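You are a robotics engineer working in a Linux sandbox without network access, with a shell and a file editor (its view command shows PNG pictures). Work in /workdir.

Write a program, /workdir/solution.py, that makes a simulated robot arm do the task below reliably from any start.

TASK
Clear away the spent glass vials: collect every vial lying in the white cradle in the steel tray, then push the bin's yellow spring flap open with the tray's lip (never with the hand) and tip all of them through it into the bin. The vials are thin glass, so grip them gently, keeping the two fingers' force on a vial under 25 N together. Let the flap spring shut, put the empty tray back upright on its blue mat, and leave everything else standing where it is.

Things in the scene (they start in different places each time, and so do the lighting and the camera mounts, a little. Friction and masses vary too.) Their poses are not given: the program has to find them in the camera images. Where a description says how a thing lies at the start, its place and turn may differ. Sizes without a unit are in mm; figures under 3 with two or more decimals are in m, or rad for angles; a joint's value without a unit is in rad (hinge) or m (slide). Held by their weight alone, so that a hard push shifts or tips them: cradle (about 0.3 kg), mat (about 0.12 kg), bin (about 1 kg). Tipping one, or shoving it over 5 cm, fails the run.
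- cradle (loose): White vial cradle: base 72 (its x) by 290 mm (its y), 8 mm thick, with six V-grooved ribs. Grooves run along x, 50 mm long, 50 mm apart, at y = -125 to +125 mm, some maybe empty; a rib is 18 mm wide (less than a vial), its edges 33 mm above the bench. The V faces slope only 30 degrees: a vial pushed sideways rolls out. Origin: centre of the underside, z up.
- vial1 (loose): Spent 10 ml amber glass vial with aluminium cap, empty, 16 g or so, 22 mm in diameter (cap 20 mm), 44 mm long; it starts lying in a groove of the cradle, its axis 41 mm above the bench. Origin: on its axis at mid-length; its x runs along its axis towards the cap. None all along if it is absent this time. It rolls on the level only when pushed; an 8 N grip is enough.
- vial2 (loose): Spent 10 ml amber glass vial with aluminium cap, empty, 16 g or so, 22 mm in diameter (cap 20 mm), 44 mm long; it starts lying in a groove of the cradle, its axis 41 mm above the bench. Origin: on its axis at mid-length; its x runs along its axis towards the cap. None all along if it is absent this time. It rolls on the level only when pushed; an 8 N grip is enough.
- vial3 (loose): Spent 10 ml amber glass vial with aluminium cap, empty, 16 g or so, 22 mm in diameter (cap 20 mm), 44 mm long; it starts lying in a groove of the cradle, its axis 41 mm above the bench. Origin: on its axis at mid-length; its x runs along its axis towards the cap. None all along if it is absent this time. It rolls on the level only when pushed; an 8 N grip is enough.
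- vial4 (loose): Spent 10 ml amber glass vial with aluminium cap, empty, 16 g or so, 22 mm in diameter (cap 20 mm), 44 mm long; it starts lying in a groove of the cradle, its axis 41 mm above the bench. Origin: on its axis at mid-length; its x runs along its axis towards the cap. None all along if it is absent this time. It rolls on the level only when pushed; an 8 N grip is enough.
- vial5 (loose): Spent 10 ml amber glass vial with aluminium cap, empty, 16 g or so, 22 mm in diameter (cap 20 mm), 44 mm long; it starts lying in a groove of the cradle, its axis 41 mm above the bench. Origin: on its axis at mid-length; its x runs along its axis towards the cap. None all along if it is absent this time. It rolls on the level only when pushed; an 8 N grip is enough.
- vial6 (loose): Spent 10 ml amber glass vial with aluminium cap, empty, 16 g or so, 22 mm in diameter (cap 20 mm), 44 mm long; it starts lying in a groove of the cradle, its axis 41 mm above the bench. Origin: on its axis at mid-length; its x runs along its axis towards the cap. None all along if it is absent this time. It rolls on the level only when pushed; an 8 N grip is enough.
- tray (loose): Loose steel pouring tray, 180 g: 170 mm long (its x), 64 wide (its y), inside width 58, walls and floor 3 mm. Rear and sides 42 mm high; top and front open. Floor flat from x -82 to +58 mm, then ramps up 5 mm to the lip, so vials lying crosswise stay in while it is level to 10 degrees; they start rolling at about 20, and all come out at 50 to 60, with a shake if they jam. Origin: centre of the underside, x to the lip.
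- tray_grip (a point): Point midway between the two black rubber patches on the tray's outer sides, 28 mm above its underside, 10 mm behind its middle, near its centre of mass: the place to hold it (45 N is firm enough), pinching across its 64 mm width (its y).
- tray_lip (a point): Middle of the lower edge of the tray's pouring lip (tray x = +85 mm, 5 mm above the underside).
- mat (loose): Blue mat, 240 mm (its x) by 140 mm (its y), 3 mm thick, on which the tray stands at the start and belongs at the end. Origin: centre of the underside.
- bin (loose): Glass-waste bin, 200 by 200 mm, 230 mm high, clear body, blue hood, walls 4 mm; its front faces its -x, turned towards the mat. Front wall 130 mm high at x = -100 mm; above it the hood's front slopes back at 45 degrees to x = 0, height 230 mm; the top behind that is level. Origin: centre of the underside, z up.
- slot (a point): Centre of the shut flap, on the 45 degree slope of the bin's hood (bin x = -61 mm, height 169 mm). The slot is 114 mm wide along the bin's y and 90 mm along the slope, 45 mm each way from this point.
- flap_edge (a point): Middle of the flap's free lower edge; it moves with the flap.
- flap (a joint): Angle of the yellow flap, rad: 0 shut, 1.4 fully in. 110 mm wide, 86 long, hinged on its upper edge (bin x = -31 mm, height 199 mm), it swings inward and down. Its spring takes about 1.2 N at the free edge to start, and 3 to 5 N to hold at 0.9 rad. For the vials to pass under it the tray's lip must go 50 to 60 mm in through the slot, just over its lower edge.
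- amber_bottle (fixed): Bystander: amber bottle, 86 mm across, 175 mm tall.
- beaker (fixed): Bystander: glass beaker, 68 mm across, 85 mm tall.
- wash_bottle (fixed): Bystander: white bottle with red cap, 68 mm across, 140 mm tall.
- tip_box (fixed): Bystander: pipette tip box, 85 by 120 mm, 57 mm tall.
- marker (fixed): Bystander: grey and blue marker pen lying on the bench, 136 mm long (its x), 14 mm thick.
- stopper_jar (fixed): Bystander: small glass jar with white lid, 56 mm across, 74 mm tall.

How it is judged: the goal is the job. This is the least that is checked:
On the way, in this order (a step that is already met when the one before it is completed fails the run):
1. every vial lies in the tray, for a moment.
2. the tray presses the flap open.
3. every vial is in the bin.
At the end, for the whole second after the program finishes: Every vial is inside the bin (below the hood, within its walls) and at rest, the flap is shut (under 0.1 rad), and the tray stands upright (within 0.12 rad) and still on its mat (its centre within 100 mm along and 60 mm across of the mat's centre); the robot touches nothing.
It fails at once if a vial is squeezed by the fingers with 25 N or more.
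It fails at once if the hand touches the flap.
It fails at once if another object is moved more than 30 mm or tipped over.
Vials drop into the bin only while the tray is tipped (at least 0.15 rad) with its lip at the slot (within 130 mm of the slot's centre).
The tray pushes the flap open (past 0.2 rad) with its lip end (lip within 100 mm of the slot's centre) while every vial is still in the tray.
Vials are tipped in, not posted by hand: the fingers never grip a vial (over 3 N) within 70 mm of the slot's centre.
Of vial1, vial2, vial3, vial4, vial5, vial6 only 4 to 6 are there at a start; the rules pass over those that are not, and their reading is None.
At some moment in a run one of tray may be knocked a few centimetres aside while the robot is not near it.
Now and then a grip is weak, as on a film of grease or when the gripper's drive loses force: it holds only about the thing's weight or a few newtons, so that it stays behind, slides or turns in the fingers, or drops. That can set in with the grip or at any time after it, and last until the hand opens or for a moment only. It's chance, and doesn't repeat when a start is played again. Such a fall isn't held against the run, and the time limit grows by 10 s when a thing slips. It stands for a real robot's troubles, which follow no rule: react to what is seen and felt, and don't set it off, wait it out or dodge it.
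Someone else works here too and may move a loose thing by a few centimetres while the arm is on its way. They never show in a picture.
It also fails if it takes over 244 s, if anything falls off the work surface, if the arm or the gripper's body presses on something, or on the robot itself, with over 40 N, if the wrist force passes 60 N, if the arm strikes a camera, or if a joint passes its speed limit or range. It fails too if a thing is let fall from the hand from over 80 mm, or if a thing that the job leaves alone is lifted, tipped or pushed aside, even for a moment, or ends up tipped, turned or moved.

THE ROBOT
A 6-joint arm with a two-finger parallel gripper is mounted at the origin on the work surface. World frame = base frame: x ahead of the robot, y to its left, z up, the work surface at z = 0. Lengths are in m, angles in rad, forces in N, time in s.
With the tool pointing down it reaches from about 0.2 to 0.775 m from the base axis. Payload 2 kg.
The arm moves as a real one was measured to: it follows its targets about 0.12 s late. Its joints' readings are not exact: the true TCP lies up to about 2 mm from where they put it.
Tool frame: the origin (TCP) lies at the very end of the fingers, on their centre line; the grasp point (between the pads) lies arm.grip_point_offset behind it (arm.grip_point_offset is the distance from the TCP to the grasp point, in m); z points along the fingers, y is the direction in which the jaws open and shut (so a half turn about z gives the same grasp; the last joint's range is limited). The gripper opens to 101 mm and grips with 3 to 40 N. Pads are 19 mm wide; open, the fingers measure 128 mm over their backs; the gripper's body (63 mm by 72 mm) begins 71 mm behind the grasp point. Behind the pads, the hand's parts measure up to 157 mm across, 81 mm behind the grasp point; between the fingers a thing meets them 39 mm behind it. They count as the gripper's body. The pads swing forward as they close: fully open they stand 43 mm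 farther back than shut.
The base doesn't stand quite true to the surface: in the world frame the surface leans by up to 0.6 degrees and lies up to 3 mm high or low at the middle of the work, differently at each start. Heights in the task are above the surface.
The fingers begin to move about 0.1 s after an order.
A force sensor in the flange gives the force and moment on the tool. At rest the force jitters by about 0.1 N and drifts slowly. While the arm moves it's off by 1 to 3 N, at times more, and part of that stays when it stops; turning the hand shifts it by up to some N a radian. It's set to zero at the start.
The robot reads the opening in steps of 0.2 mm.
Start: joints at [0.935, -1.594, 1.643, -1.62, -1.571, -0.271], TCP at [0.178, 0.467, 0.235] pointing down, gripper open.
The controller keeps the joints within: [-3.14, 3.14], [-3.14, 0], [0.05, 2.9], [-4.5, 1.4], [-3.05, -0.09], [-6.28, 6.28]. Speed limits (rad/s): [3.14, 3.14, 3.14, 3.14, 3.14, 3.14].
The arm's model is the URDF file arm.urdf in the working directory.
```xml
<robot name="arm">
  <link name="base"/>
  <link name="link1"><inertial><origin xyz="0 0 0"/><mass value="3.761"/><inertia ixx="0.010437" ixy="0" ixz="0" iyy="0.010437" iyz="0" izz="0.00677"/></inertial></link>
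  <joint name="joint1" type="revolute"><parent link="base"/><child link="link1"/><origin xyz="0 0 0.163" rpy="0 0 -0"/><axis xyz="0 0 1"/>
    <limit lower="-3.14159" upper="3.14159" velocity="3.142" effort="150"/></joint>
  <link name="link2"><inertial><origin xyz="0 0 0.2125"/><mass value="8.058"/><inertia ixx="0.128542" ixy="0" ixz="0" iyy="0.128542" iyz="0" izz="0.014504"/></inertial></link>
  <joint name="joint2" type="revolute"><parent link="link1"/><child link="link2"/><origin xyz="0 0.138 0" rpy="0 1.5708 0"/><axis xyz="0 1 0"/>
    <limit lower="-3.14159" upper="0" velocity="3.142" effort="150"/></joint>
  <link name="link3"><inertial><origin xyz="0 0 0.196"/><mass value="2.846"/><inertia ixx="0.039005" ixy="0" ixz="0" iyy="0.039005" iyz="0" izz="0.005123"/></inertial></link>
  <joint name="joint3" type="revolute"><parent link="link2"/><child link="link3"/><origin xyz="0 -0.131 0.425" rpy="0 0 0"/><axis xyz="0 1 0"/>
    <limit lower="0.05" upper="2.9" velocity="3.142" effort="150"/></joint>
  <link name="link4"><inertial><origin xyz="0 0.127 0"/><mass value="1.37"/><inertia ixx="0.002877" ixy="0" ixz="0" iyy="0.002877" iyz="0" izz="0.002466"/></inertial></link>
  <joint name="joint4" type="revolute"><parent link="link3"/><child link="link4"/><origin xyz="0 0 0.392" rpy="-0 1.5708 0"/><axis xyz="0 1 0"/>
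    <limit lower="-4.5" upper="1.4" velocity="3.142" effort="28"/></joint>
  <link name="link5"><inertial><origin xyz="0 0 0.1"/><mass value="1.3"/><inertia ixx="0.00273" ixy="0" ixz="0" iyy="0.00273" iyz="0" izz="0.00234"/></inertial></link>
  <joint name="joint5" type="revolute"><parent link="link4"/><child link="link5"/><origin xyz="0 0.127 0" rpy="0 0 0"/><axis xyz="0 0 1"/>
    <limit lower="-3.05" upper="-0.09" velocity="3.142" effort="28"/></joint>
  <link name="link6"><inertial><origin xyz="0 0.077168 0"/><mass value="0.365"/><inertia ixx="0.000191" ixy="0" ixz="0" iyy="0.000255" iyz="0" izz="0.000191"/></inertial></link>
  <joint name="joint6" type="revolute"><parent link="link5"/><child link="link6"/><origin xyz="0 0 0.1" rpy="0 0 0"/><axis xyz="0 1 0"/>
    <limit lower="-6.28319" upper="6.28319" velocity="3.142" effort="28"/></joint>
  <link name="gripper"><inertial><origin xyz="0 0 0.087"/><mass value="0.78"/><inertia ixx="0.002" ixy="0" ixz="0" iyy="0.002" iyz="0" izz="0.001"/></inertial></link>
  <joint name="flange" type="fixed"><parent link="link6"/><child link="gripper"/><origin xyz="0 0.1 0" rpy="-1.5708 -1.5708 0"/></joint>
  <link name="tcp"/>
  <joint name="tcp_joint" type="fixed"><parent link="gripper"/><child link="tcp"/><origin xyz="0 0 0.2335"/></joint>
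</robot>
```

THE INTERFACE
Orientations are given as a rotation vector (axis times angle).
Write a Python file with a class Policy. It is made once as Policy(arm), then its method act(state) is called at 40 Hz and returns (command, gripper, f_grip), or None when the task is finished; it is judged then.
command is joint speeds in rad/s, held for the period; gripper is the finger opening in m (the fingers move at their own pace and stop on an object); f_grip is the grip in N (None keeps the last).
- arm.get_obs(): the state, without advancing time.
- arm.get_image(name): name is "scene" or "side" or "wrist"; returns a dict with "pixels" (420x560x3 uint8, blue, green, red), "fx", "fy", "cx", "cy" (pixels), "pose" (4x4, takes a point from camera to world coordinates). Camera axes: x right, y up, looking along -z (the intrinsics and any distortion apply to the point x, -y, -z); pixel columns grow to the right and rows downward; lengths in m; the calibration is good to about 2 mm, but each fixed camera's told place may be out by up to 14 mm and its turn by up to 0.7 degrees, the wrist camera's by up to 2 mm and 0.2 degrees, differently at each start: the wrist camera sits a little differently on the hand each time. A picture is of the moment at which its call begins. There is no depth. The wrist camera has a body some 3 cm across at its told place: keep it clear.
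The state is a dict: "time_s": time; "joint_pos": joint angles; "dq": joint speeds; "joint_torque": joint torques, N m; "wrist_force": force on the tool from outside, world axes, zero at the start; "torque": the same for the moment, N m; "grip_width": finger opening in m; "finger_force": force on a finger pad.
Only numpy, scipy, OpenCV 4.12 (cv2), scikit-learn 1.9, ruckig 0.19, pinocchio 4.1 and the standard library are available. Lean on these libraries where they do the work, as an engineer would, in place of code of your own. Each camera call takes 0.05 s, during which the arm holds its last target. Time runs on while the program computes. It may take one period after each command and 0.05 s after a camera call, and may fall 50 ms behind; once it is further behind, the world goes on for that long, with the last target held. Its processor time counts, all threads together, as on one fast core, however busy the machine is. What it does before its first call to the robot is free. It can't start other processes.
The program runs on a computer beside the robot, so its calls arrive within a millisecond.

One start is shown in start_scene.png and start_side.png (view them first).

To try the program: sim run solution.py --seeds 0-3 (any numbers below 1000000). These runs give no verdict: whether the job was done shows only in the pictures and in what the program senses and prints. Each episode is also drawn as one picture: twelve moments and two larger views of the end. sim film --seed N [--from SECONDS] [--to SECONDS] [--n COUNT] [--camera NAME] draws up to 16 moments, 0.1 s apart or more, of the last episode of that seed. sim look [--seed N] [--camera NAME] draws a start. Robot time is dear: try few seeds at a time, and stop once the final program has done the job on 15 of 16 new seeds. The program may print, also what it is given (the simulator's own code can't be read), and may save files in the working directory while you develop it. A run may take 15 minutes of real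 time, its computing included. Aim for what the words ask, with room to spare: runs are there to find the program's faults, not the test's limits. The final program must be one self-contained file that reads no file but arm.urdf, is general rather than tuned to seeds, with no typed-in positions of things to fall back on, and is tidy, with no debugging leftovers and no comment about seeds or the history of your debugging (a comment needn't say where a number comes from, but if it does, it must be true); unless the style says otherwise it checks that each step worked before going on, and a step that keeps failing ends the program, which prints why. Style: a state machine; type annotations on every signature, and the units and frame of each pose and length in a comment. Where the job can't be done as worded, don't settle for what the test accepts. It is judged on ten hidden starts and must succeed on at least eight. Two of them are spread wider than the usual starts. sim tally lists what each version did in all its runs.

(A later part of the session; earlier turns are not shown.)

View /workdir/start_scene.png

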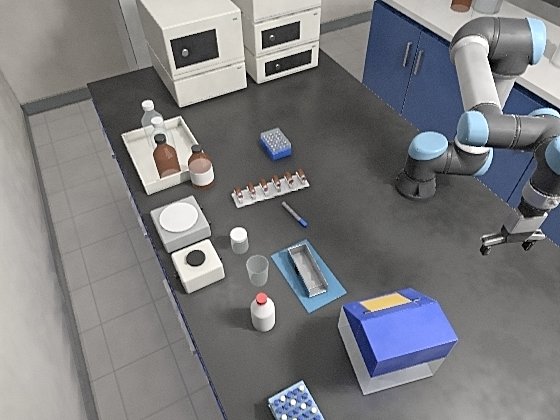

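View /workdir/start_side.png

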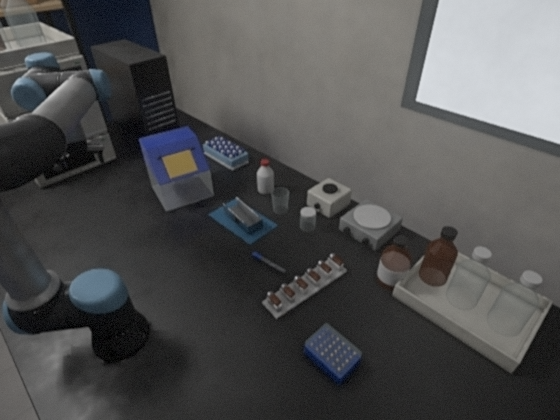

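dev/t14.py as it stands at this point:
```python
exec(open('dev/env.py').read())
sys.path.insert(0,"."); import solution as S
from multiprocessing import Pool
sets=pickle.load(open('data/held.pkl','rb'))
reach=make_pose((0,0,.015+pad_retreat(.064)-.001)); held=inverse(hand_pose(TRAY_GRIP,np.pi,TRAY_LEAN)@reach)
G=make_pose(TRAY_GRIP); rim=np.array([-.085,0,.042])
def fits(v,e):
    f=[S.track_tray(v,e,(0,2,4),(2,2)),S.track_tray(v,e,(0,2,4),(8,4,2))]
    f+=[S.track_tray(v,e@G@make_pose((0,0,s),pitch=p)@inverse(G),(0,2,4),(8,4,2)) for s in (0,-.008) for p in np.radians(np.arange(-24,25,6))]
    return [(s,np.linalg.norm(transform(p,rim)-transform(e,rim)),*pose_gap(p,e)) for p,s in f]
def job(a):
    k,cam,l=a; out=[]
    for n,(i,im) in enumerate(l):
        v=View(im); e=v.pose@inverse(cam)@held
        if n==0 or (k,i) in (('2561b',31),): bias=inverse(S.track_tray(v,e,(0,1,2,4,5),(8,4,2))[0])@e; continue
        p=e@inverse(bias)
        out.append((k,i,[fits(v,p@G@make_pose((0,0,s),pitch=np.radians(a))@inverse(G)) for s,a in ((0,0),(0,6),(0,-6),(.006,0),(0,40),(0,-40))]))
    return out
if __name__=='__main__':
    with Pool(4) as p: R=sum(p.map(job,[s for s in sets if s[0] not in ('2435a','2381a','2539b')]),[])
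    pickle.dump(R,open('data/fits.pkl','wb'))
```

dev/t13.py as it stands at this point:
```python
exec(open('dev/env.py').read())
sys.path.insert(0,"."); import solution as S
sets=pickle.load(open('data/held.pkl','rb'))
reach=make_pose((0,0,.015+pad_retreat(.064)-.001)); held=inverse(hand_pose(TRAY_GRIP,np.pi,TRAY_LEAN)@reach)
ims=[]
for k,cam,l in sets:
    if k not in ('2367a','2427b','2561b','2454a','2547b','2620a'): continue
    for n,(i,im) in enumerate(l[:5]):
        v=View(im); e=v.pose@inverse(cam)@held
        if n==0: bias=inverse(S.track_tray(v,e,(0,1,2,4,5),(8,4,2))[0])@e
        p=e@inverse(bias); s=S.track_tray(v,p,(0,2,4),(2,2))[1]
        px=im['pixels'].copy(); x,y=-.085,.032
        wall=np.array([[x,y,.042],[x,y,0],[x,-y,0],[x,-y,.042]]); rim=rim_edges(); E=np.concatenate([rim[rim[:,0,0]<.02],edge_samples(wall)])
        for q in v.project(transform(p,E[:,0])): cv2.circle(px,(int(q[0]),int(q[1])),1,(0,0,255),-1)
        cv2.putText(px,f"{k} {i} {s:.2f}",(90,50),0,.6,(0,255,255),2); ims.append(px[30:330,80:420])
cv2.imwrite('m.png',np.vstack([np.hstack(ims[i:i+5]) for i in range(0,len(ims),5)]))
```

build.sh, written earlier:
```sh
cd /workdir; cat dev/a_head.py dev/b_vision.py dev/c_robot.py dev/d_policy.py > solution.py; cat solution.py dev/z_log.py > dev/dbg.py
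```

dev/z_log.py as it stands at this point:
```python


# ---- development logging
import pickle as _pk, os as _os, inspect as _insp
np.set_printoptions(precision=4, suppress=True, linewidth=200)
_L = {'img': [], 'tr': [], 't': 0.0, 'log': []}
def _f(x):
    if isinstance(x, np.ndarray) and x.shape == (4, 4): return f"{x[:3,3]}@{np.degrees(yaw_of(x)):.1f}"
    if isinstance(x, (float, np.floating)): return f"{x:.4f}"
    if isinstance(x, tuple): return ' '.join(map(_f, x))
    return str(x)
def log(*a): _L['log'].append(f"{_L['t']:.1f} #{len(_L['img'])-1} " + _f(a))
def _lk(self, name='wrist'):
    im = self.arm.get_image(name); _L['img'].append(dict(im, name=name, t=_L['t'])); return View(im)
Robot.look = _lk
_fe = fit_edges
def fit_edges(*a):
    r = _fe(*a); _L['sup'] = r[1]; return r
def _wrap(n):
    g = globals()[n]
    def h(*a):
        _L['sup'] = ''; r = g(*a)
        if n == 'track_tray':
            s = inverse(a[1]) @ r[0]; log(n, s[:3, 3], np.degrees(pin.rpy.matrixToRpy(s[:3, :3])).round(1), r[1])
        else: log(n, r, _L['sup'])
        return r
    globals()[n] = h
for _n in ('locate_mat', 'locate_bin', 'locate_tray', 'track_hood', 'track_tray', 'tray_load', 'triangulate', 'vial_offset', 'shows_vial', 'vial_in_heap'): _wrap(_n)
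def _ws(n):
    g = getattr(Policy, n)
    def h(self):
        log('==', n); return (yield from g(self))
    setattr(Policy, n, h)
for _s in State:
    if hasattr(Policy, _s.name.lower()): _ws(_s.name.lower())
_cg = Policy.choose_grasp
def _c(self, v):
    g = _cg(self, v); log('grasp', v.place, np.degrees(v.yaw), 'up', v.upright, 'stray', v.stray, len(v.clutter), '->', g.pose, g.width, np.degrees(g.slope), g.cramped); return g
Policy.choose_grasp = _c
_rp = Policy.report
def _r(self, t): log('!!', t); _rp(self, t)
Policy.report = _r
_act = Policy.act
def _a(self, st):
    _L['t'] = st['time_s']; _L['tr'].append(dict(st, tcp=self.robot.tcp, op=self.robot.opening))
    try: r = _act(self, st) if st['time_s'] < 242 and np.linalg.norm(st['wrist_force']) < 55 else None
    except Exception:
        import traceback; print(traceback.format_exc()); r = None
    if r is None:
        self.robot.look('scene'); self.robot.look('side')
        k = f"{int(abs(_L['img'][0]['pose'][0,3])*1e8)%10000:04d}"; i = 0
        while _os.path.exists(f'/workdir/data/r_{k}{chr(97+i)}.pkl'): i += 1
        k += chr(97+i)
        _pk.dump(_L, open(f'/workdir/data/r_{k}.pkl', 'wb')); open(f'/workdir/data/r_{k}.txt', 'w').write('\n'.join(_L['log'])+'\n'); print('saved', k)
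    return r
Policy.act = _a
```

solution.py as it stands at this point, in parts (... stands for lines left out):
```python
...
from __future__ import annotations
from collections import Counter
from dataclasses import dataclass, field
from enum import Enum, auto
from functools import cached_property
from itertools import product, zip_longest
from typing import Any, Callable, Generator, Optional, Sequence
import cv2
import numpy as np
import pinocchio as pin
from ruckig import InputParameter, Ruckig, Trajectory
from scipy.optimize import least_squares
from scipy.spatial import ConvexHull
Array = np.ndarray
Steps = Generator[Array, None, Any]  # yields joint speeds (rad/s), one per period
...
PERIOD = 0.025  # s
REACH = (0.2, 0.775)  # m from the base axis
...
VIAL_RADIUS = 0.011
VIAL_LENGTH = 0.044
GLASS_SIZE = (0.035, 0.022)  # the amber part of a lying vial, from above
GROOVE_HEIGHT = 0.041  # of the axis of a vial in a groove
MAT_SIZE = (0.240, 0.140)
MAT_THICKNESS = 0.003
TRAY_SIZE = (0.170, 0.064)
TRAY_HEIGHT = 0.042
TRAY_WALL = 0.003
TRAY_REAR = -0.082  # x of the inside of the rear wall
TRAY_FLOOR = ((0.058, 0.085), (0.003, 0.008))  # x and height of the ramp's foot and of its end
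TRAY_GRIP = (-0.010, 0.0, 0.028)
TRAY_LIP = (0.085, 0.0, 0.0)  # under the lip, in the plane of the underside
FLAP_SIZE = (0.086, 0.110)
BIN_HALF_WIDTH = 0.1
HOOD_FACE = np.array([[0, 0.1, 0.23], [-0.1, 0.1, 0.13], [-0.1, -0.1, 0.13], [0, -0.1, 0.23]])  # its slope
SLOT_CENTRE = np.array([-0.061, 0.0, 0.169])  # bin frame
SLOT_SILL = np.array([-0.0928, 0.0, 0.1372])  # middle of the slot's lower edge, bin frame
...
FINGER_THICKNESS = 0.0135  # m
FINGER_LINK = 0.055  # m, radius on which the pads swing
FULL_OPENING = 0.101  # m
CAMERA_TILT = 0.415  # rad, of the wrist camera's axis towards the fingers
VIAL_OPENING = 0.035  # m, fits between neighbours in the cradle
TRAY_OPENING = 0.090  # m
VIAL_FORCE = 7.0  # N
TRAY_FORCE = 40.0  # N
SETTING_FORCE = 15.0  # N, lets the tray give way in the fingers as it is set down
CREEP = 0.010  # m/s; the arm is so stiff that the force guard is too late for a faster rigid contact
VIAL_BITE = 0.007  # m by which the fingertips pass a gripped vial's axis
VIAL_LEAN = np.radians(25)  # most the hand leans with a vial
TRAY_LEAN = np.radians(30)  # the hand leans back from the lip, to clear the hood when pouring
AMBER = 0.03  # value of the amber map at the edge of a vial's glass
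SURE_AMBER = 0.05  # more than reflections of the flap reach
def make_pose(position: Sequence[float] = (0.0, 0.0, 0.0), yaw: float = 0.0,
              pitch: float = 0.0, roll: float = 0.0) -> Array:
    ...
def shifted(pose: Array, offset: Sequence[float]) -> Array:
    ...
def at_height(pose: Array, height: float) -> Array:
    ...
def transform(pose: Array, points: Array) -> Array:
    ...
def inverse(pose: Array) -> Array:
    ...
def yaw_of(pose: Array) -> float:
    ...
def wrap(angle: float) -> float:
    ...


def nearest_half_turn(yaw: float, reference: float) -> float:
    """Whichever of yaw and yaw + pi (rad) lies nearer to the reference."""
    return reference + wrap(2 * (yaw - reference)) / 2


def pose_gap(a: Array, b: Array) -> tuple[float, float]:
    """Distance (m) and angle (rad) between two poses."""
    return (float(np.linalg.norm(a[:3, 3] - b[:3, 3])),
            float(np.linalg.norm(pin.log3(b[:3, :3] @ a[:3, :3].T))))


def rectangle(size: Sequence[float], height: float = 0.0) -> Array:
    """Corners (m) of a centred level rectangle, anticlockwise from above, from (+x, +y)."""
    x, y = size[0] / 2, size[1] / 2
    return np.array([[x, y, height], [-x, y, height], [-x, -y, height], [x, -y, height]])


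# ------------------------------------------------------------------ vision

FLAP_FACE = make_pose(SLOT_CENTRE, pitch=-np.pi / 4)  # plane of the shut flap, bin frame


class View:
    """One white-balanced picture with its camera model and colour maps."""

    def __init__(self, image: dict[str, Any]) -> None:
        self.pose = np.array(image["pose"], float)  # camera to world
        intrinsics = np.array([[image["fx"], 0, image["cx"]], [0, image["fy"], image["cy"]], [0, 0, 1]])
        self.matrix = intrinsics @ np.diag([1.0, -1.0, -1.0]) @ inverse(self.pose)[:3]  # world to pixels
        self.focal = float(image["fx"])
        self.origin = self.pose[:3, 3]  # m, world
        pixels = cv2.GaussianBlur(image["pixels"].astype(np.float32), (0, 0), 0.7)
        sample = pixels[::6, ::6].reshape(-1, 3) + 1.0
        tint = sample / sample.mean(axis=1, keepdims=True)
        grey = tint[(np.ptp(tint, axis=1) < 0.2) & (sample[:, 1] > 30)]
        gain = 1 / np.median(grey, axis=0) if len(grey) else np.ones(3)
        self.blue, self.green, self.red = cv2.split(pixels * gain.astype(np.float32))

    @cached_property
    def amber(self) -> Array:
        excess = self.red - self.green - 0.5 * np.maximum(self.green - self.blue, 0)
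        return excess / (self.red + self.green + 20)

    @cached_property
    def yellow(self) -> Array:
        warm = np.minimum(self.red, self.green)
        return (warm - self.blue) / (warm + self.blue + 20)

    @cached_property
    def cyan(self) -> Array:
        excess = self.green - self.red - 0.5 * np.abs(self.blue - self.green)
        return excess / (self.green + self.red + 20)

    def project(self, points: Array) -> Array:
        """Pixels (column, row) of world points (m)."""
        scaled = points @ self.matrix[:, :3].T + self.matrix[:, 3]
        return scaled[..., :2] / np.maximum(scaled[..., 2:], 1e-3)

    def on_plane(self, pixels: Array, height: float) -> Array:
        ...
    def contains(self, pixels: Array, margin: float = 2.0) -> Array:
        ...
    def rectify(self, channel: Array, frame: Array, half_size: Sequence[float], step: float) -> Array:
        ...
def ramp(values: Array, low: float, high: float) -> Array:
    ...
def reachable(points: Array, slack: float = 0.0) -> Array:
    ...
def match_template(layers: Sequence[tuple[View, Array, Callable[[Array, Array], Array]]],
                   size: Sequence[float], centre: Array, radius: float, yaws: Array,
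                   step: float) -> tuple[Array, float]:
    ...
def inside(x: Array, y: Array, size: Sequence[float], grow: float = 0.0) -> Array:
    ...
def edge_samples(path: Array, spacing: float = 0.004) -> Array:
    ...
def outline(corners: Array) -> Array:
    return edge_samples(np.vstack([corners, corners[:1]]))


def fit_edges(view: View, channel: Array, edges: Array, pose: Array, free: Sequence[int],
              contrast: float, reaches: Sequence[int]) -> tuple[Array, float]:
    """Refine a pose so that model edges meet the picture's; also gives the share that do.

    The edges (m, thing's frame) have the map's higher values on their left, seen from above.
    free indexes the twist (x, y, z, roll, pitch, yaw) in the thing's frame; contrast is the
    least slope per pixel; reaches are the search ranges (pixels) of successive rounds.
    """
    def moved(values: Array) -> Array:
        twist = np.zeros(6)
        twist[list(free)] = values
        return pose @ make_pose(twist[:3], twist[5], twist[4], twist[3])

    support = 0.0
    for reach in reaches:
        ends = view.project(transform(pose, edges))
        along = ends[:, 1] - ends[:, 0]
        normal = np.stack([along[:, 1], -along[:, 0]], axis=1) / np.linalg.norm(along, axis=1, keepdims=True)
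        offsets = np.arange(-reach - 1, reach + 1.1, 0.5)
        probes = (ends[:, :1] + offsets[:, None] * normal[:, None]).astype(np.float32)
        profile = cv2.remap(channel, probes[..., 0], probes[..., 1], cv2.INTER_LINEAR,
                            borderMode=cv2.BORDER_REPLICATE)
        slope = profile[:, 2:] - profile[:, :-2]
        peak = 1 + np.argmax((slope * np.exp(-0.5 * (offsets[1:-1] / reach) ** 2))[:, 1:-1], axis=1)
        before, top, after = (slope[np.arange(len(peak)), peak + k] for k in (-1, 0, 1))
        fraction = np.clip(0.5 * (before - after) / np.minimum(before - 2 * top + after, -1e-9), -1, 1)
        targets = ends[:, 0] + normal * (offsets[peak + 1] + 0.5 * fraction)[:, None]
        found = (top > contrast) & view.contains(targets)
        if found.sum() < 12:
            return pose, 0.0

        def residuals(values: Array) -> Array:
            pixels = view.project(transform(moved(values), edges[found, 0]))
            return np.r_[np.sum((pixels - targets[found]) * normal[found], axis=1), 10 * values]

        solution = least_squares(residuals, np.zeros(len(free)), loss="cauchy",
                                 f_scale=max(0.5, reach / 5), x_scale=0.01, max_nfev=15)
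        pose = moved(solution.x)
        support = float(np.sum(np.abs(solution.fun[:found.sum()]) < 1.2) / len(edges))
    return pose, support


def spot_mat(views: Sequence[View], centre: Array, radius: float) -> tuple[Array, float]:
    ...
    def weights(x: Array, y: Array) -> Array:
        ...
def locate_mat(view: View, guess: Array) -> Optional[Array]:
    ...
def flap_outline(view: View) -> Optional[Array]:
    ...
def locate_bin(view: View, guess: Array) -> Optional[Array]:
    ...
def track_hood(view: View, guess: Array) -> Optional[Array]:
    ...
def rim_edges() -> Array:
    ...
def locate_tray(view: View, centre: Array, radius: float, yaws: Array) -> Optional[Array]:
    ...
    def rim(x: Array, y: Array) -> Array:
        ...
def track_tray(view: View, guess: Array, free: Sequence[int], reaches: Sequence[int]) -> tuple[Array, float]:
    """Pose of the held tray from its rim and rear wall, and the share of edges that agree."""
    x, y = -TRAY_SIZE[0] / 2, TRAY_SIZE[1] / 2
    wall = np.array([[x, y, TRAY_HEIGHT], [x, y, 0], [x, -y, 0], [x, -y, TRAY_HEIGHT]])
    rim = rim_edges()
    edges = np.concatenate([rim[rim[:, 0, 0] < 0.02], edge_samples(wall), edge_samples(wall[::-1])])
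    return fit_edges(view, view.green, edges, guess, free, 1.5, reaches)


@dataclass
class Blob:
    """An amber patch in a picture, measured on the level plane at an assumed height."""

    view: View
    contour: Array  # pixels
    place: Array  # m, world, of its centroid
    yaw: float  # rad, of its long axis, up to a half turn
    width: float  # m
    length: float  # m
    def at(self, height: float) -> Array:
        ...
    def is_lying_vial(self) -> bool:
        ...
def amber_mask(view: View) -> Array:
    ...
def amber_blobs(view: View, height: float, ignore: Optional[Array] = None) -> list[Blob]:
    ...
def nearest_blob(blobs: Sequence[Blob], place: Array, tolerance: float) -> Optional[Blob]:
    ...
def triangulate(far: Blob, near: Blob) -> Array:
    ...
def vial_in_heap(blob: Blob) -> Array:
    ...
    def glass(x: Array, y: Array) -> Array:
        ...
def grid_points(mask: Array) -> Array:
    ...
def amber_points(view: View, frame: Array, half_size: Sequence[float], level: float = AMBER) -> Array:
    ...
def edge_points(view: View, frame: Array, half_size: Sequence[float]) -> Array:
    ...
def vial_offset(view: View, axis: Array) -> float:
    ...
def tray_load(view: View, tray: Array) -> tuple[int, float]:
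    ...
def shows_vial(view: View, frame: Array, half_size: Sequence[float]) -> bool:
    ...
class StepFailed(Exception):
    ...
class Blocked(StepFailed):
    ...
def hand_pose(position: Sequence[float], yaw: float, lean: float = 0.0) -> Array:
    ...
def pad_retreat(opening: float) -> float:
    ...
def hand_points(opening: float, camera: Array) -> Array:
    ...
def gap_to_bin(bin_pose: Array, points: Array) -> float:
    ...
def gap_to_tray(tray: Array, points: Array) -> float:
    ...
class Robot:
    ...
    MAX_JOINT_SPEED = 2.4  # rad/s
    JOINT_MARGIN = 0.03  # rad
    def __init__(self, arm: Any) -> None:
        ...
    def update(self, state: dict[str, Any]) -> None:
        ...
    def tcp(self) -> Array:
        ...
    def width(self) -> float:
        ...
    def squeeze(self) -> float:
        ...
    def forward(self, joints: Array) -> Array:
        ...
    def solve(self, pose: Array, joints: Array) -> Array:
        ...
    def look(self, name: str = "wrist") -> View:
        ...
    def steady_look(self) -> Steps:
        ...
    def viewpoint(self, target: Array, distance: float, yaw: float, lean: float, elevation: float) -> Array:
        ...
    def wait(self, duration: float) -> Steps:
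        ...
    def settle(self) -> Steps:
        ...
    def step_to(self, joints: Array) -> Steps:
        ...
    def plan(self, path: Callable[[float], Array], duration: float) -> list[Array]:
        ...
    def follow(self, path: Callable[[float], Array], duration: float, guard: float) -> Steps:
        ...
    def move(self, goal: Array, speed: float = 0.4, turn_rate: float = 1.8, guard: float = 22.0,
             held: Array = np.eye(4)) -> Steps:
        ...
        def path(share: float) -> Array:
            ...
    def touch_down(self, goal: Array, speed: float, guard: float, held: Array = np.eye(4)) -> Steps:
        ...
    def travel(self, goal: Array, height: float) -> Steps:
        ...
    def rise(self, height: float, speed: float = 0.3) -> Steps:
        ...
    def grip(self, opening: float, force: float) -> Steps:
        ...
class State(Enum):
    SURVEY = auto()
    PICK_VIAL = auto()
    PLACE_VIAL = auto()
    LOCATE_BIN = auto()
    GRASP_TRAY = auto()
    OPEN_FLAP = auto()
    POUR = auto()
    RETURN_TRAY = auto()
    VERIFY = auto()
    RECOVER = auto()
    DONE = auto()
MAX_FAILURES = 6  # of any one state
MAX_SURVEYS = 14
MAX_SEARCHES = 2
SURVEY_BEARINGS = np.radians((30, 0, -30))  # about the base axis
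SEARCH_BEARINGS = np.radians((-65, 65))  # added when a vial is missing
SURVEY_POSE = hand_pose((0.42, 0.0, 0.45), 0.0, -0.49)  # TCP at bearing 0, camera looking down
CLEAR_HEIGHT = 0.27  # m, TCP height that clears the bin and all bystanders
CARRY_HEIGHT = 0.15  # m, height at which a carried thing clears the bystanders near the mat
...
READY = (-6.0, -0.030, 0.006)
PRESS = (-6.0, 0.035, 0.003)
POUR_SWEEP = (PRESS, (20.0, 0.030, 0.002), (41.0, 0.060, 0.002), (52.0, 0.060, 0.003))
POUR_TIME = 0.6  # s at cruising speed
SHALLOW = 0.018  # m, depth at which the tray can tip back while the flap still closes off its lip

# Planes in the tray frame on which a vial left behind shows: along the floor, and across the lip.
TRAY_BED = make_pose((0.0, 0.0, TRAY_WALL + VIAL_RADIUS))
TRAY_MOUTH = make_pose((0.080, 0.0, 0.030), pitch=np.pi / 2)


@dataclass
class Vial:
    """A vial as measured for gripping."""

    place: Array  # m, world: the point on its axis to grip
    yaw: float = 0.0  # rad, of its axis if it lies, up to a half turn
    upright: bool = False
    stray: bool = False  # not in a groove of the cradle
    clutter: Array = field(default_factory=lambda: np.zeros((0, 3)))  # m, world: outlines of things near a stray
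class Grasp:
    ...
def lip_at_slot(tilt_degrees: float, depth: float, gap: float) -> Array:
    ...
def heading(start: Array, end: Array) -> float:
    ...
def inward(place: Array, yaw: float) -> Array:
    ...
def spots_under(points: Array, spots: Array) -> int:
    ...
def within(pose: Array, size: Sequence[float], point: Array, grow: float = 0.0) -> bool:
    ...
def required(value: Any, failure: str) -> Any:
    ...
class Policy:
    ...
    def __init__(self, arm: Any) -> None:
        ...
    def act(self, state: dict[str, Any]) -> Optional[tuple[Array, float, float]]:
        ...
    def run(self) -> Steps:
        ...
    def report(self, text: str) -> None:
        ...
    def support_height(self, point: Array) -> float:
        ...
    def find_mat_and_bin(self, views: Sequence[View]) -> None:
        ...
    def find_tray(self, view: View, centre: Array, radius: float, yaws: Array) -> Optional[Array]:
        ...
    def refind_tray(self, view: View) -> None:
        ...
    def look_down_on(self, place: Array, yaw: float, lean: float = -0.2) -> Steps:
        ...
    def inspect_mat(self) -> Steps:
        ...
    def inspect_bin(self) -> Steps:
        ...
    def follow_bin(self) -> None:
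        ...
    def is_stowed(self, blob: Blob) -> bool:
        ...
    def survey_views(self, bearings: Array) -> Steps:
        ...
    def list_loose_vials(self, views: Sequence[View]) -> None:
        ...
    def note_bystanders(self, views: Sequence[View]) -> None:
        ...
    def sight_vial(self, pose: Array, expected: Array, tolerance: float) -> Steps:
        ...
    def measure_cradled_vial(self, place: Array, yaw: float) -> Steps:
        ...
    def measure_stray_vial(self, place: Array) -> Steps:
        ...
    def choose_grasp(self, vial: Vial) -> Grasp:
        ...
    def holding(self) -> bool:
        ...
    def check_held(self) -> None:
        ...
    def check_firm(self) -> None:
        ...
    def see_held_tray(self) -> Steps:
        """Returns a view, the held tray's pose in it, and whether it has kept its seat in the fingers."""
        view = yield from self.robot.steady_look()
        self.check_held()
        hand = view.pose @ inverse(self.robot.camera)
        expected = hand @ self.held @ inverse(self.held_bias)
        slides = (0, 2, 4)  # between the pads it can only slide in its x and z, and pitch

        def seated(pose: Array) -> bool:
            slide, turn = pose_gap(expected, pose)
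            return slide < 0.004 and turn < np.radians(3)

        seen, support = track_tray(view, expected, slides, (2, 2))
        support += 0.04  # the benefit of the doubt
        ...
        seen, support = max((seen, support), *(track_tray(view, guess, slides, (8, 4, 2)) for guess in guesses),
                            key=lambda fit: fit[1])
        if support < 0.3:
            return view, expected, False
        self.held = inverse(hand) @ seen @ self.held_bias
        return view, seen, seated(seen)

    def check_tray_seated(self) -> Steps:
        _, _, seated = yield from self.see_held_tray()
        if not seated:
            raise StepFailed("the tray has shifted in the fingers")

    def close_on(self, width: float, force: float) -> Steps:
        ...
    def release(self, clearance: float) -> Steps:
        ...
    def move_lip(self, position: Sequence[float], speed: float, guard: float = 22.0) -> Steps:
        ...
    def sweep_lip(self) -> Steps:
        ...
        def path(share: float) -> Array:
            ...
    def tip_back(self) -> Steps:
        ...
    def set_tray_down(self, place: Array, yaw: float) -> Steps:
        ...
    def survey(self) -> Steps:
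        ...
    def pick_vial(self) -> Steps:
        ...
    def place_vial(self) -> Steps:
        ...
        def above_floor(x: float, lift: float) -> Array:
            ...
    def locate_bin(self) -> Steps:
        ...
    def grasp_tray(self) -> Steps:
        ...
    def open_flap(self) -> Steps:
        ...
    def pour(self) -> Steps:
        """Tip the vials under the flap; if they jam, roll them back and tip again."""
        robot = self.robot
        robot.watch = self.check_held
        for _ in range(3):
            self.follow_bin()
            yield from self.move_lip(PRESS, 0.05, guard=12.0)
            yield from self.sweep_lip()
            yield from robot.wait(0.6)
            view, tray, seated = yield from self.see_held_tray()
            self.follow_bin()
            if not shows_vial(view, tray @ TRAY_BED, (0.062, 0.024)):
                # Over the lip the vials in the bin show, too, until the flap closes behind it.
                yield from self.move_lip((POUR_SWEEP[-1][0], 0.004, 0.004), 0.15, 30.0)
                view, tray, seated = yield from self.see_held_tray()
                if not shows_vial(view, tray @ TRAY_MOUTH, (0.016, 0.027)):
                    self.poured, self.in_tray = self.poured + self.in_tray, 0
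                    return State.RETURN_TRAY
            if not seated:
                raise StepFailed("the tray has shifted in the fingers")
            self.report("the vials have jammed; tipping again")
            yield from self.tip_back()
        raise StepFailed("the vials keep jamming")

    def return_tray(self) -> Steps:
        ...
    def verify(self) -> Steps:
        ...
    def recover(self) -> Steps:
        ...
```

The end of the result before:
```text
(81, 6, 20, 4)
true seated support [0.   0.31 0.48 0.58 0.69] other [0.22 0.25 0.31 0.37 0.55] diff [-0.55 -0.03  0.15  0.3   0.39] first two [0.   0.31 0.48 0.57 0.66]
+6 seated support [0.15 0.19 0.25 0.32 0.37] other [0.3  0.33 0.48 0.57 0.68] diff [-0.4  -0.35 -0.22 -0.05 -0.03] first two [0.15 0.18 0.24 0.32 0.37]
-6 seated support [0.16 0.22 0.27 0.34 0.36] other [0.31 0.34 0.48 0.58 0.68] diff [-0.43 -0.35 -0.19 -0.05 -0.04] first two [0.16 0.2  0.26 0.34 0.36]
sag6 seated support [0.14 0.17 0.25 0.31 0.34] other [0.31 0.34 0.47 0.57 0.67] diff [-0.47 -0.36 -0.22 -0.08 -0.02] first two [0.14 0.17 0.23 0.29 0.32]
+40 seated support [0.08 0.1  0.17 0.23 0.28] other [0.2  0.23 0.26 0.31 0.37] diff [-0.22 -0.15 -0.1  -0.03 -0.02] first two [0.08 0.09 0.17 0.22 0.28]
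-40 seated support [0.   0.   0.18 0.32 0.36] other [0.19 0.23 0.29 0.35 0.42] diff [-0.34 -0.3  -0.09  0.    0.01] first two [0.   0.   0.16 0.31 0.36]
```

```bash
cd /workdir && python3 - <<'E'
import pickle,numpy as np
R=pickle.load(open('/workdir/data/fits.pkl','rb'))
for k,i,f in R:
    a=np.array(f[0]); near=a[:,1]<.003
    s=np.where(near,a[:,0],0).max(); j=np.argmax(np.where(~near,a[:,0],0))
    if s-a[j,0]<.05 or s<.35: print(k,i,round(s,2),a[j].round(4),a[0].round(4))
E
```

```text
2399a 38 0.39 [0.3627 0.0049 0.0064 0.0357] [3.922e-01 2.000e-04 3.000e-04 4.500e-03]
2418a 39 0.28 [0.3627 0.0425 0.0151 0.4984] [0.2794 0.0017 0.0017 0.002 ]
2418a 47 0.34 [0.3676 0.0066 0.008  0.0417] [0.3382 0.0012 0.0011 0.0091]
2418a 48 0.37 [0.3971 0.0034 0.0069 0.0685] [0.3676 0.0015 0.0016 0.0105]
2418a 49 0.32 [0.3382 0.0062 0.0077 0.0432] [0.299  0.0022 0.0022 0.0008]
2418a 51 0.33 [0.3627 0.0043 0.0061 0.0455] [3.186e-01 9.000e-04 1.000e-04 7.800e-03]
2418a 53 0.0 [0.3578 0.0052 0.0051 0.0187] [0.3431 0.0036 0.0036 0.0057]
2427a 35 0.34 [0.3382 0.0171 0.0045 0.1802] [3.333e-01 3.000e-04 6.000e-04 9.200e-03]
2427a 36 0.31 [0.3137 0.0042 0.0081 0.0687] [3.137e-01 2.000e-04 6.000e-04 4.900e-03]
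2427a 38 0.33 [0.3186 0.0157 0.0044 0.168 ] [0.3333 0.0006 0.0008 0.0038]
2427b 69 0.38 [0.3676 0.0052 0.0092 0.0696] [3.627e-01 1.000e-04 2.000e-04 1.400e-03]
2427b 70 0.35 [0.3775 0.0055 0.0091 0.0666] [0.3529 0.0006 0.0027 0.0283]
2454a 42 0.36 [0.3382 0.0078 0.014  0.0763] [3.578e-01 3.000e-04 2.000e-04 4.000e-04]
2469a 55 0.0 [0.5539 0.0039 0.0017 0.0548] [0.4755 0.0034 0.0016 0.0472]
2556b 31 0.42 [0.3725 0.0036 0.0052 0.0315] [0.4216 0.0005 0.0005 0.0023]
2561b 35 0.3 [0.3137 0.005  0.0088 0.0648] [0.2941 0.0007 0.0007 0.0012]
```

```bash
cd /workdir && python3 - <<'E'
exec(open('dev/ed.py').read())
sub(B,"        slope = profile[:, 2:] - profile[:, :-2]\n","        slope = np.atleast_3d(profile[:, 2:] - profile[:, :-2]).max(axis=2)\n")
E
sh dev/build.sh; cat > dev/t15.py <<'E'
from t14 import *
import t14
x,y=-.085,.032; H=.042
wall=np.array([[x,y,H],[x,y,0],[x,-y,0],[x,-y,H]])
outer=np.array([[0,y,H],[x,y,H],[x,-y,H],[0,-y,H]]); inner=np.array([[-.04,y-.003,H],[x+.003,y-.003,H],[x+.003,-y+.003,H],[-.04,-y+.003,H]])
VAR={'outer':np.concatenate([edge_samples(wall,.003),edge_samples(outer,.003)]),'all':np.concatenate([edge_samples(wall,.003),edge_samples(outer,.003),edge_samples(inner,.003)])}
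def mk(E,c):
    def tt(v,g,free,re):
        if not hasattr(v,'st'): v.st=cv2.merge([v.blue,v.red,-v.blue,-v.red])
        return S.fit_edges(v,v.st,E,g,free,c,re)
    return tt
np.set_printoptions(precision=2,suppress=True,linewidth=200)
for name,c in (('outer',2.5),('outer',5.),('all',4.)):
    S.track_tray=mk(VAR[name],c)
    with Pool(4) as p: R=sum(p.map(job,[s for s in sets if s[0] not in ('2435a','2381a','2539b')]),[])
    A=np.array([r[2] for r in R]); print(name,c); pickle.dump(R,open(f'data/fits_{name}{c}.pkl','wb'))
    for h,n in enumerate(('true','+6','-6','sag6','+40','-40')):
        a=A[:,h]; near=a[...,1]<.003
        s=np.where(near,a[...,0],0).max(1); o=np.where(~near,a[...,0],0).max(1)
        print(n,'seated',np.percentile(s,[0,3,50,97,100]),'other',np.percentile(o,[0,3,50,97,100]),'diff',np.percentile(s-o,[0,3,50,97,100]))
E
python3 dev/t15.py
```

```text
outer 2.5
true seated [0.29 0.34 0.93 0.98 0.99] other [0.39 0.4  0.53 0.72 0.92] diff [-0.21 -0.09  0.36  0.54  0.55]
+6 seated [0.   0.09 0.38 0.5  0.52] other [0.4  0.41 0.92 0.97 0.98] diff [-0.94 -0.77 -0.52 -0.14  0.02]
-6 seated [0.   0.27 0.46 0.58 0.6 ] other [0.4  0.42 0.92 0.97 0.98] diff [-0.95 -0.67 -0.44 -0.03  0.08]
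sag6 seated [0.26 0.29 0.38 0.67 0.69] other [0.36 0.42 0.92 0.97 0.99] diff [-0.66 -0.62 -0.52 -0.06 -0.04]
+40 seated [0.11 0.12 0.23 0.39 0.42] other [0.33 0.33 0.41 0.68 0.71] diff [-0.58 -0.54 -0.17 -0.03  0.  ]
-40 seated [0.   0.   0.31 0.63 0.68] other [0.27 0.32 0.63 0.67 0.68] diff [-0.67 -0.65 -0.29  0.02  0.06]
outer 5.0
true seated [0.   0.   0.87 0.95 0.98] other [0.33 0.35 0.45 0.68 0.81] diff [-0.69 -0.63  0.4   0.57  0.59]
+6 seated [0.   0.   0.29 0.4  0.45] other [0.37 0.62 0.87 0.95 0.98] diff [-0.94 -0.92 -0.61 -0.3  -0.02]
-6 seated [0.   0.   0.34 0.48 0.55] other [0.58 0.67 0.87 0.95 0.98] diff [-0.96 -0.94 -0.53 -0.33 -0.19]
sag6 seated [0.16 0.2  0.3  0.64 0.67] other [0.4  0.64 0.87 0.95 0.98] diff [-0.68 -0.66 -0.57 -0.17  0.  ]
+40 seated [0.   0.02 0.12 0.23 0.25] other [0.25 0.28 0.33 0.68 0.76] diff [-0.63 -0.58 -0.2  -0.1  -0.07]
-40 seated [0.   0.   0.22 0.61 0.63] other [0.26 0.37 0.58 0.64 0.73] diff [-0.64 -0.63 -0.32  0.    0.01]
all 4.0
true seated [0.   0.31 0.86 0.94 0.94] other [0.29 0.31 0.43 0.58 0.75] diff [-0.57 -0.17  0.45  0.58  0.6 ]
+6 seated [0.18 0.21 0.33 0.41 0.45] other [0.44 0.51 0.86 0.93 0.94] diff [-0.7  -0.68 -0.53 -0.19 -0.13]
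-6 seated [0.   0.   0.27 0.43 0.58] other [0.5  0.53 0.86 0.93 0.94] diff [-0.92 -0.91 -0.58 -0.26 -0.15]
sag6 seated [0.16 0.23 0.32 0.43 0.45] other [0.39 0.49 0.86 0.93 0.94] diff [-0.66 -0.64 -0.53 -0.11 -0.07]
+40 seated [0.   0.   0.13 0.28 0.31] other [0.23 0.24 0.31 0.38 0.39] diff [-0.29 -0.27 -0.17 -0.07 -0.03]
-40 seated [0.   0.   0.28 0.48 0.51] other [0.25 0.31 0.45 0.59 0.72] diff [-0.5  -0.47 -0.17  0.01  0.03]
```

```bash
cd /workdir && python3 - <<'E'
import pickle,numpy as np
np.set_printoptions(suppress=True)
for n in ('all4.0','outer2.5'):
  R=pickle.load(open(f'/workdir/data/fits_{n}.pkl','rb')); print(n)
  for k,i,f in R:
    a=np.array(f[0]); near=a[:,1]<.003
    s=np.where(near,a[:,0],0).max(); j=np.argmax(np.where(~near,a[:,0],0))
    if s-a[j,0]<.2 or s<.65: print(k,i,round(s,2),a[j].round(4),a[0].round(4))
E
grep "track_tray\|==" data/r_2418a.txt | sed -n '/grasp_tray/,$p' | awk '!s[$2]++' | head -20; sed -i "s/if k not in (.*): continue/if k not in ('2418a','2469a','2427a'): continue/" dev/t13.py; python3 dev/t13.py
```

View /workdir/m.png

```text
all4.0
2418a 39 0.29 [0.4335 0.0361 0.0107 0.353 ] [0.2775 0.0006 0.0006 0.0007]
2418a 47 0.0 [0.5665 0.0033 0.0038 0.0439] [0.5665 0.0033 0.0038 0.0439]
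2418a 48 0.55 [0.3584 0.009  0.0036 0.0704] [0.526  0.0028 0.0033 0.0419]
2418a 49 0.34 [0.5087 0.0045 0.0053 0.0808] [0.3353 0.0028 0.0028 0.0005]
2418a 51 0.47 [0.5029 0.0033 0.0035 0.0417] [0.4682 0.0027 0.0029 0.0264]
2418a 53 0.0 [0.5202 0.0038 0.0039 0.0183] [0.4682 0.0038 0.0047 0.0387]
2469a 55 0.57 [0.7457 0.0041 0.0018 0.0544] [0.5665 0.0015 0.0019 0.0044]
outer2.5
2391b 53 0.93 [0.754  0.0032 0.0026 0.023 ] [0.9286 0.0008 0.0014 0.0224]
2418a 39 0.32 [0.4048 0.0149 0.004  0.1862] [0.3095 0.0018 0.0017 0.0043]
2418a 47 0.33 [0.4048 0.0147 0.0067 0.1841] [0.3175 0.0003 0.0008 0.0112]
2418a 48 0.45 [0.4603 0.0075 0.0012 0.0919] [0.3651 0.0009 0.001  0.014 ]
2418a 49 0.35 [0.4365 0.0157 0.0023 0.1907] [0.3492 0.0029 0.0032 0.0299]
2418a 51 0.38 [0.4048 0.0158 0.0032 0.2006] [0.381  0.002  0.0023 0.0263]
2418a 53 0.29 [0.4841 0.0077 0.0076 0.0088] [0.2937 0.0024 0.0027 0.0165]
2469a 55 0.71 [0.9206 0.0033 0.0013 0.0401] [0.7143 0.0012 0.0015 0.0027]
92.7 #36 == grasp_tray
98.6 #38 track_tray [-0.0004  0.0004 -0.0002] [ 0.   0.3 -0.1] 0.6912
99.4 #39 track_tray [ 0.0001 -0.      0.    ] [ 0.  -0.1  0. ] 0.6814
112.0 #43 == locate_bin
114.1 #45 == grasp_tray
118.6 #47 track_tray [ 0.0018  0.0007 -0.0006] [-0.  -0.4  0.2] 0.5392
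119.3 #48 track_tray [-0.0004  0.      0.    ] [0.  0.2 0. ] 0.5735
121.2 #49 track_tray [-0.0002  0.      0.0001] [ 0. -0.  0.] 0.3775
122.9 #51 track_tray [-0.0003 -0.     -0.    ] [0. 0. 0.] 0.4020
124.9 #53 track_tray [-0.0001  0.      0.0002] [0.  0.3 0. ] 0.5196
124.9 #54 == return_tray
137.3 #58 == verify
```

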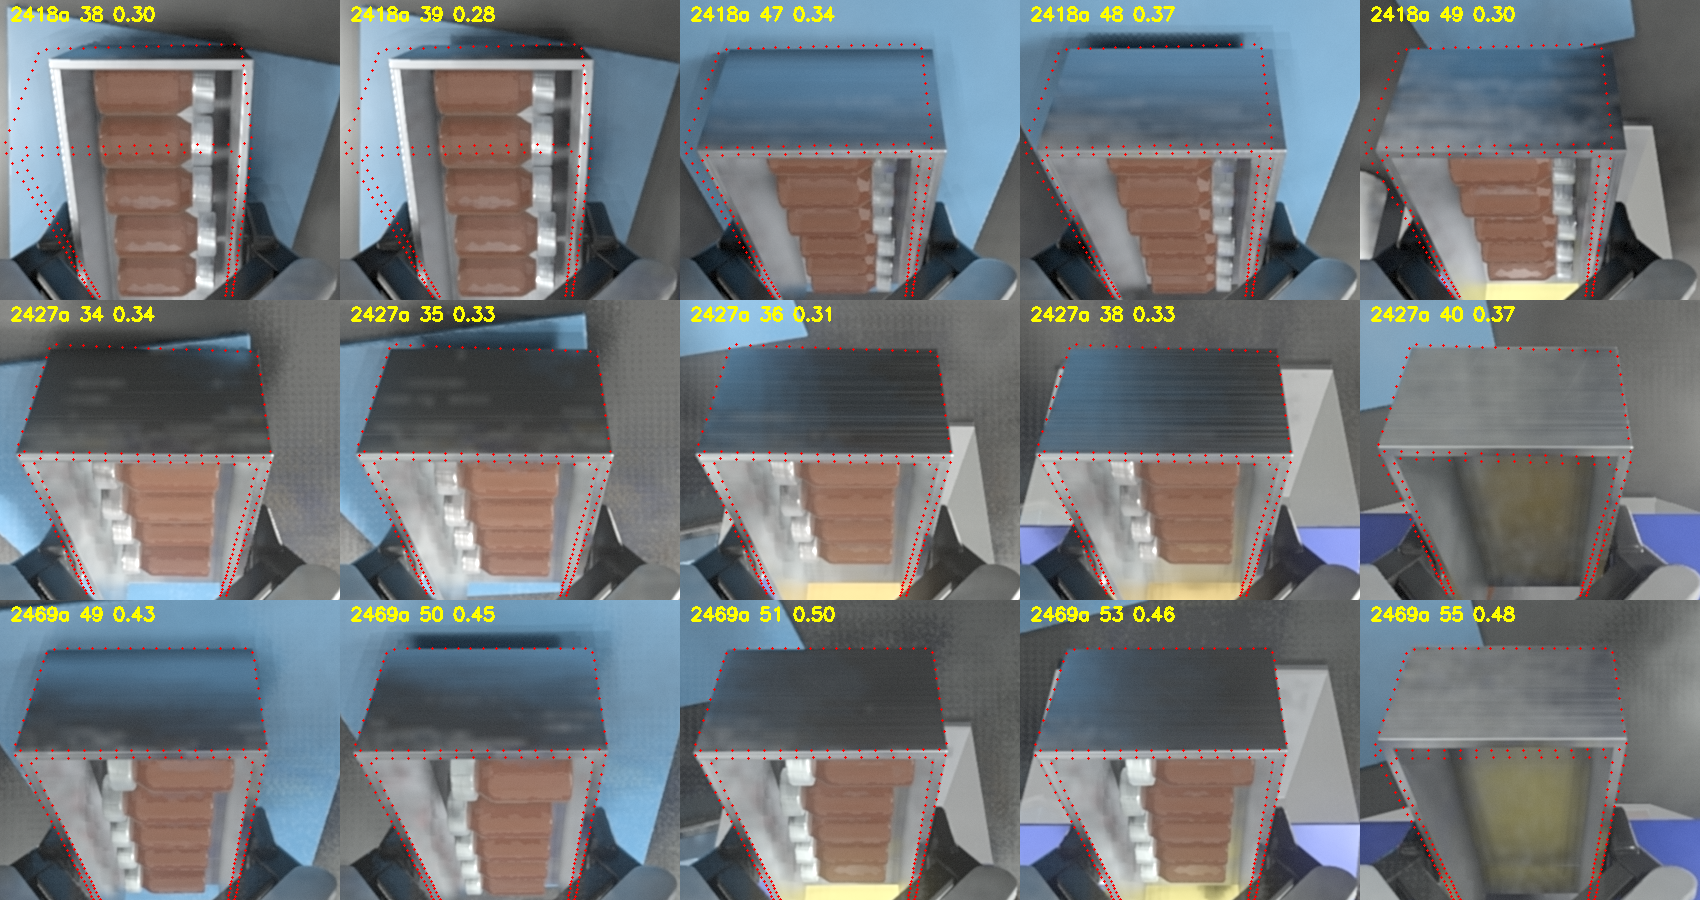

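```bash
cd /workdir && python3 - <<'E'
exec(open('dev/ed.py').read())
between(B,'    x, y = -TRAY_SIZE[0] / 2, TRAY_SIZE[1] / 2\n    wall =','\n\n@dataclass\nclass Blob','''    x, y, z = -TRAY_SIZE[0] / 2, TRAY_SIZE[1] / 2, TRAY_HEIGHT
    inner = y - TRAY_WALL
    paths = ([(x, y, z), (x, y, 0), (x, -y, 0), (x, -y, z)], [(0, y, z), (x, y, z), (x, -y, z), (0, -y, z)],
             [(x / 2, inner, z), (TRAY_REAR, inner, z), (TRAY_REAR, -inner, z), (x / 2, -inner, z)])
    edges = np.concatenate([edge_samples(np.array(path), 0.003) for path in paths])
    return fit_edges(view, view.either_way, edges, guess, free, 4.0, reaches)
''')
sub(B,'''    def project(self''','''    @cached_property
    def either_way(self) -> Array:
        """Maps of which one rises at any edge: steel mirrors things both brighter and darker."""
        return cv2.merge([self.blue, self.red, -self.blue, -self.red])

    def project(self''')
sub(B,"    The edges (m, thing's frame) have the map's higher values on their left, seen from above.\n","    The edges (m, thing's frame) have higher values on their left, seen from above, in any layer of the map.\n")
between(D,"        def seated(pose: Array) -> bool:","    def check_tray_seated",'''        def shift(pose: Array) -> float:
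            """How far (m) the rear rim, the part that the camera sees best, is from its expected place."""
            rim = np.array([TRAY_REAR, 0.0, TRAY_HEIGHT])
            return float(np.linalg.norm(transform(pose, rim) - transform(expected, rim)))

        seen, support = max((track_tray(view, expected, slides, reaches) for reaches in ((2, 2), (8, 4, 2))),
                            key=lambda fit: fit[1])
        if support > 0.6 and shift(seen) < 0.002:
            return view, seen, True
        grip = make_pose(TRAY_GRIP)
        guesses = [expected @ grip @ make_pose((0.0, 0.0, sag), pitch=pitch) @ inverse(grip)
                   for sag in (0.0, -0.008) for pitch in np.radians(np.arange(-24, 25, 6))]
        seen, support = max((seen, support), *(track_tray(view, guess, slides, (8, 4, 2)) for guess in guesses),
                            key=lambda fit: fit[1])
        if support < 0.5:
            return view, expected, False
        self.held = inverse(hand) @ seen @ self.held_bias
        return view, seen, shift(seen) < 0.004

''')
sub(D,"            yield from self.sweep_lip()\n","            self.check_firm()\n            yield from self.sweep_lip()\n")
between(A,"def pose_gap(","def rectangle(","")
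sub('dev/z_log.py',"_L['img'].append(dict(im, name=name, t=_L['t']))","_L['img'].append(dict(im, name=name, t=_L['t']))")
sub('dev/z_log.py',"_pk.dump(_L, open(f'/workdir/data/r_{k}.pkl', 'wb')); open(f'/workdir/data/r_{k}.txt', 'w').write('\\n'.join(_L['log'])+'\\n')","open(f'/workdir/data/r_{k}.txt', 'w').write('\\n'.join(_L['log'])+'\\n'); _pk.dump(dict(_L, img=_L['img'][:84]), open(f'/workdir/data/r_{k}.pkl', 'wb'))")
E
sh dev/build.sh; grep -n pose_gap solution.py; sed -n '/def return_tray/,$p' solution.py
```

View /workdir/pics/part_8_5.png

```text
    def return_tray(self) -> Steps:
        """Set the tray down in the middle of the mat, its lip towards the bin."""
        robot = self.robot
        robot.watch = self.check_held
        lip = transform(inverse(self.bin) @ robot.tcp @ self.held, np.array(TRAY_LIP))
        if lip[0] > -BIN_HALF_WIDTH - 0.01 and lip[2] > 0.05:
            yield from self.tip_back()
            yield from self.move_lip((READY[0], READY[1], 0.008), 0.15, 30.0)
        else:
            yield from robot.move(at_height(robot.tcp @ self.held, CARRY_HEIGHT), 0.25, held=self.held)
        place = self.mat[:3, 3]
        yaw = nearest_half_turn(yaw_of(self.mat), heading(place, self.bin[:3, 3]))
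        over = at_height(make_pose(place, yaw, np.radians(READY[0])), (robot.tcp @ self.held)[2, 3])
        yield from robot.move(over, 0.25, 1.5, held=self.held)
        yield from self.set_tray_down(place, yaw)
        return State.SURVEY

    def verify(self) -> Steps:
        """No vial is left about and the empty tray is on its mat; the flap must be shut, too."""
        view = yield from self.inspect_bin()
        if shows_vial(view, self.bin @ FLAP_FACE, np.array(FLAP_SIZE) / 2):
            self.report("NOT finished: a vial lies on the flap, where the hand may not take it")
        elif self.poured < self.found:
            self.report(f"NOT finished: only {self.poured} of {self.found} vials poured, the rest are lost")
        else:
            self.report(f"finished: all {self.found} vials poured, the flap is shut, the tray is on its mat")
        return State.DONE

    def recover(self) -> Steps:
        """After a failed step: put down whatever is held, then start again from a survey."""
        robot = self.robot
        has_tray = self.held_width is not None and self.held_width > 0.055
        tray = robot.tcp @ self.held
        if has_tray and self.holding():
            if tray[2, 3] > 0.03 and not within(self.mat, MAT_SIZE, tray[:3, 3], -0.03):
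                return State.RETURN_TRAY
            yield from self.set_tray_down(tray[:3, 3], yaw_of(tray))
        elif self.holding():
            robot.watch = self.check_held
            yield from self.inspect_mat()
            return State.PLACE_VIAL
        else:
            if has_tray:
                self.tray = make_pose(np.r_[tray[:2, 3], self.mat[2, 3]], yaw_of(tray))
            yield from self.release(0.012)
        return State.SURVEY
```

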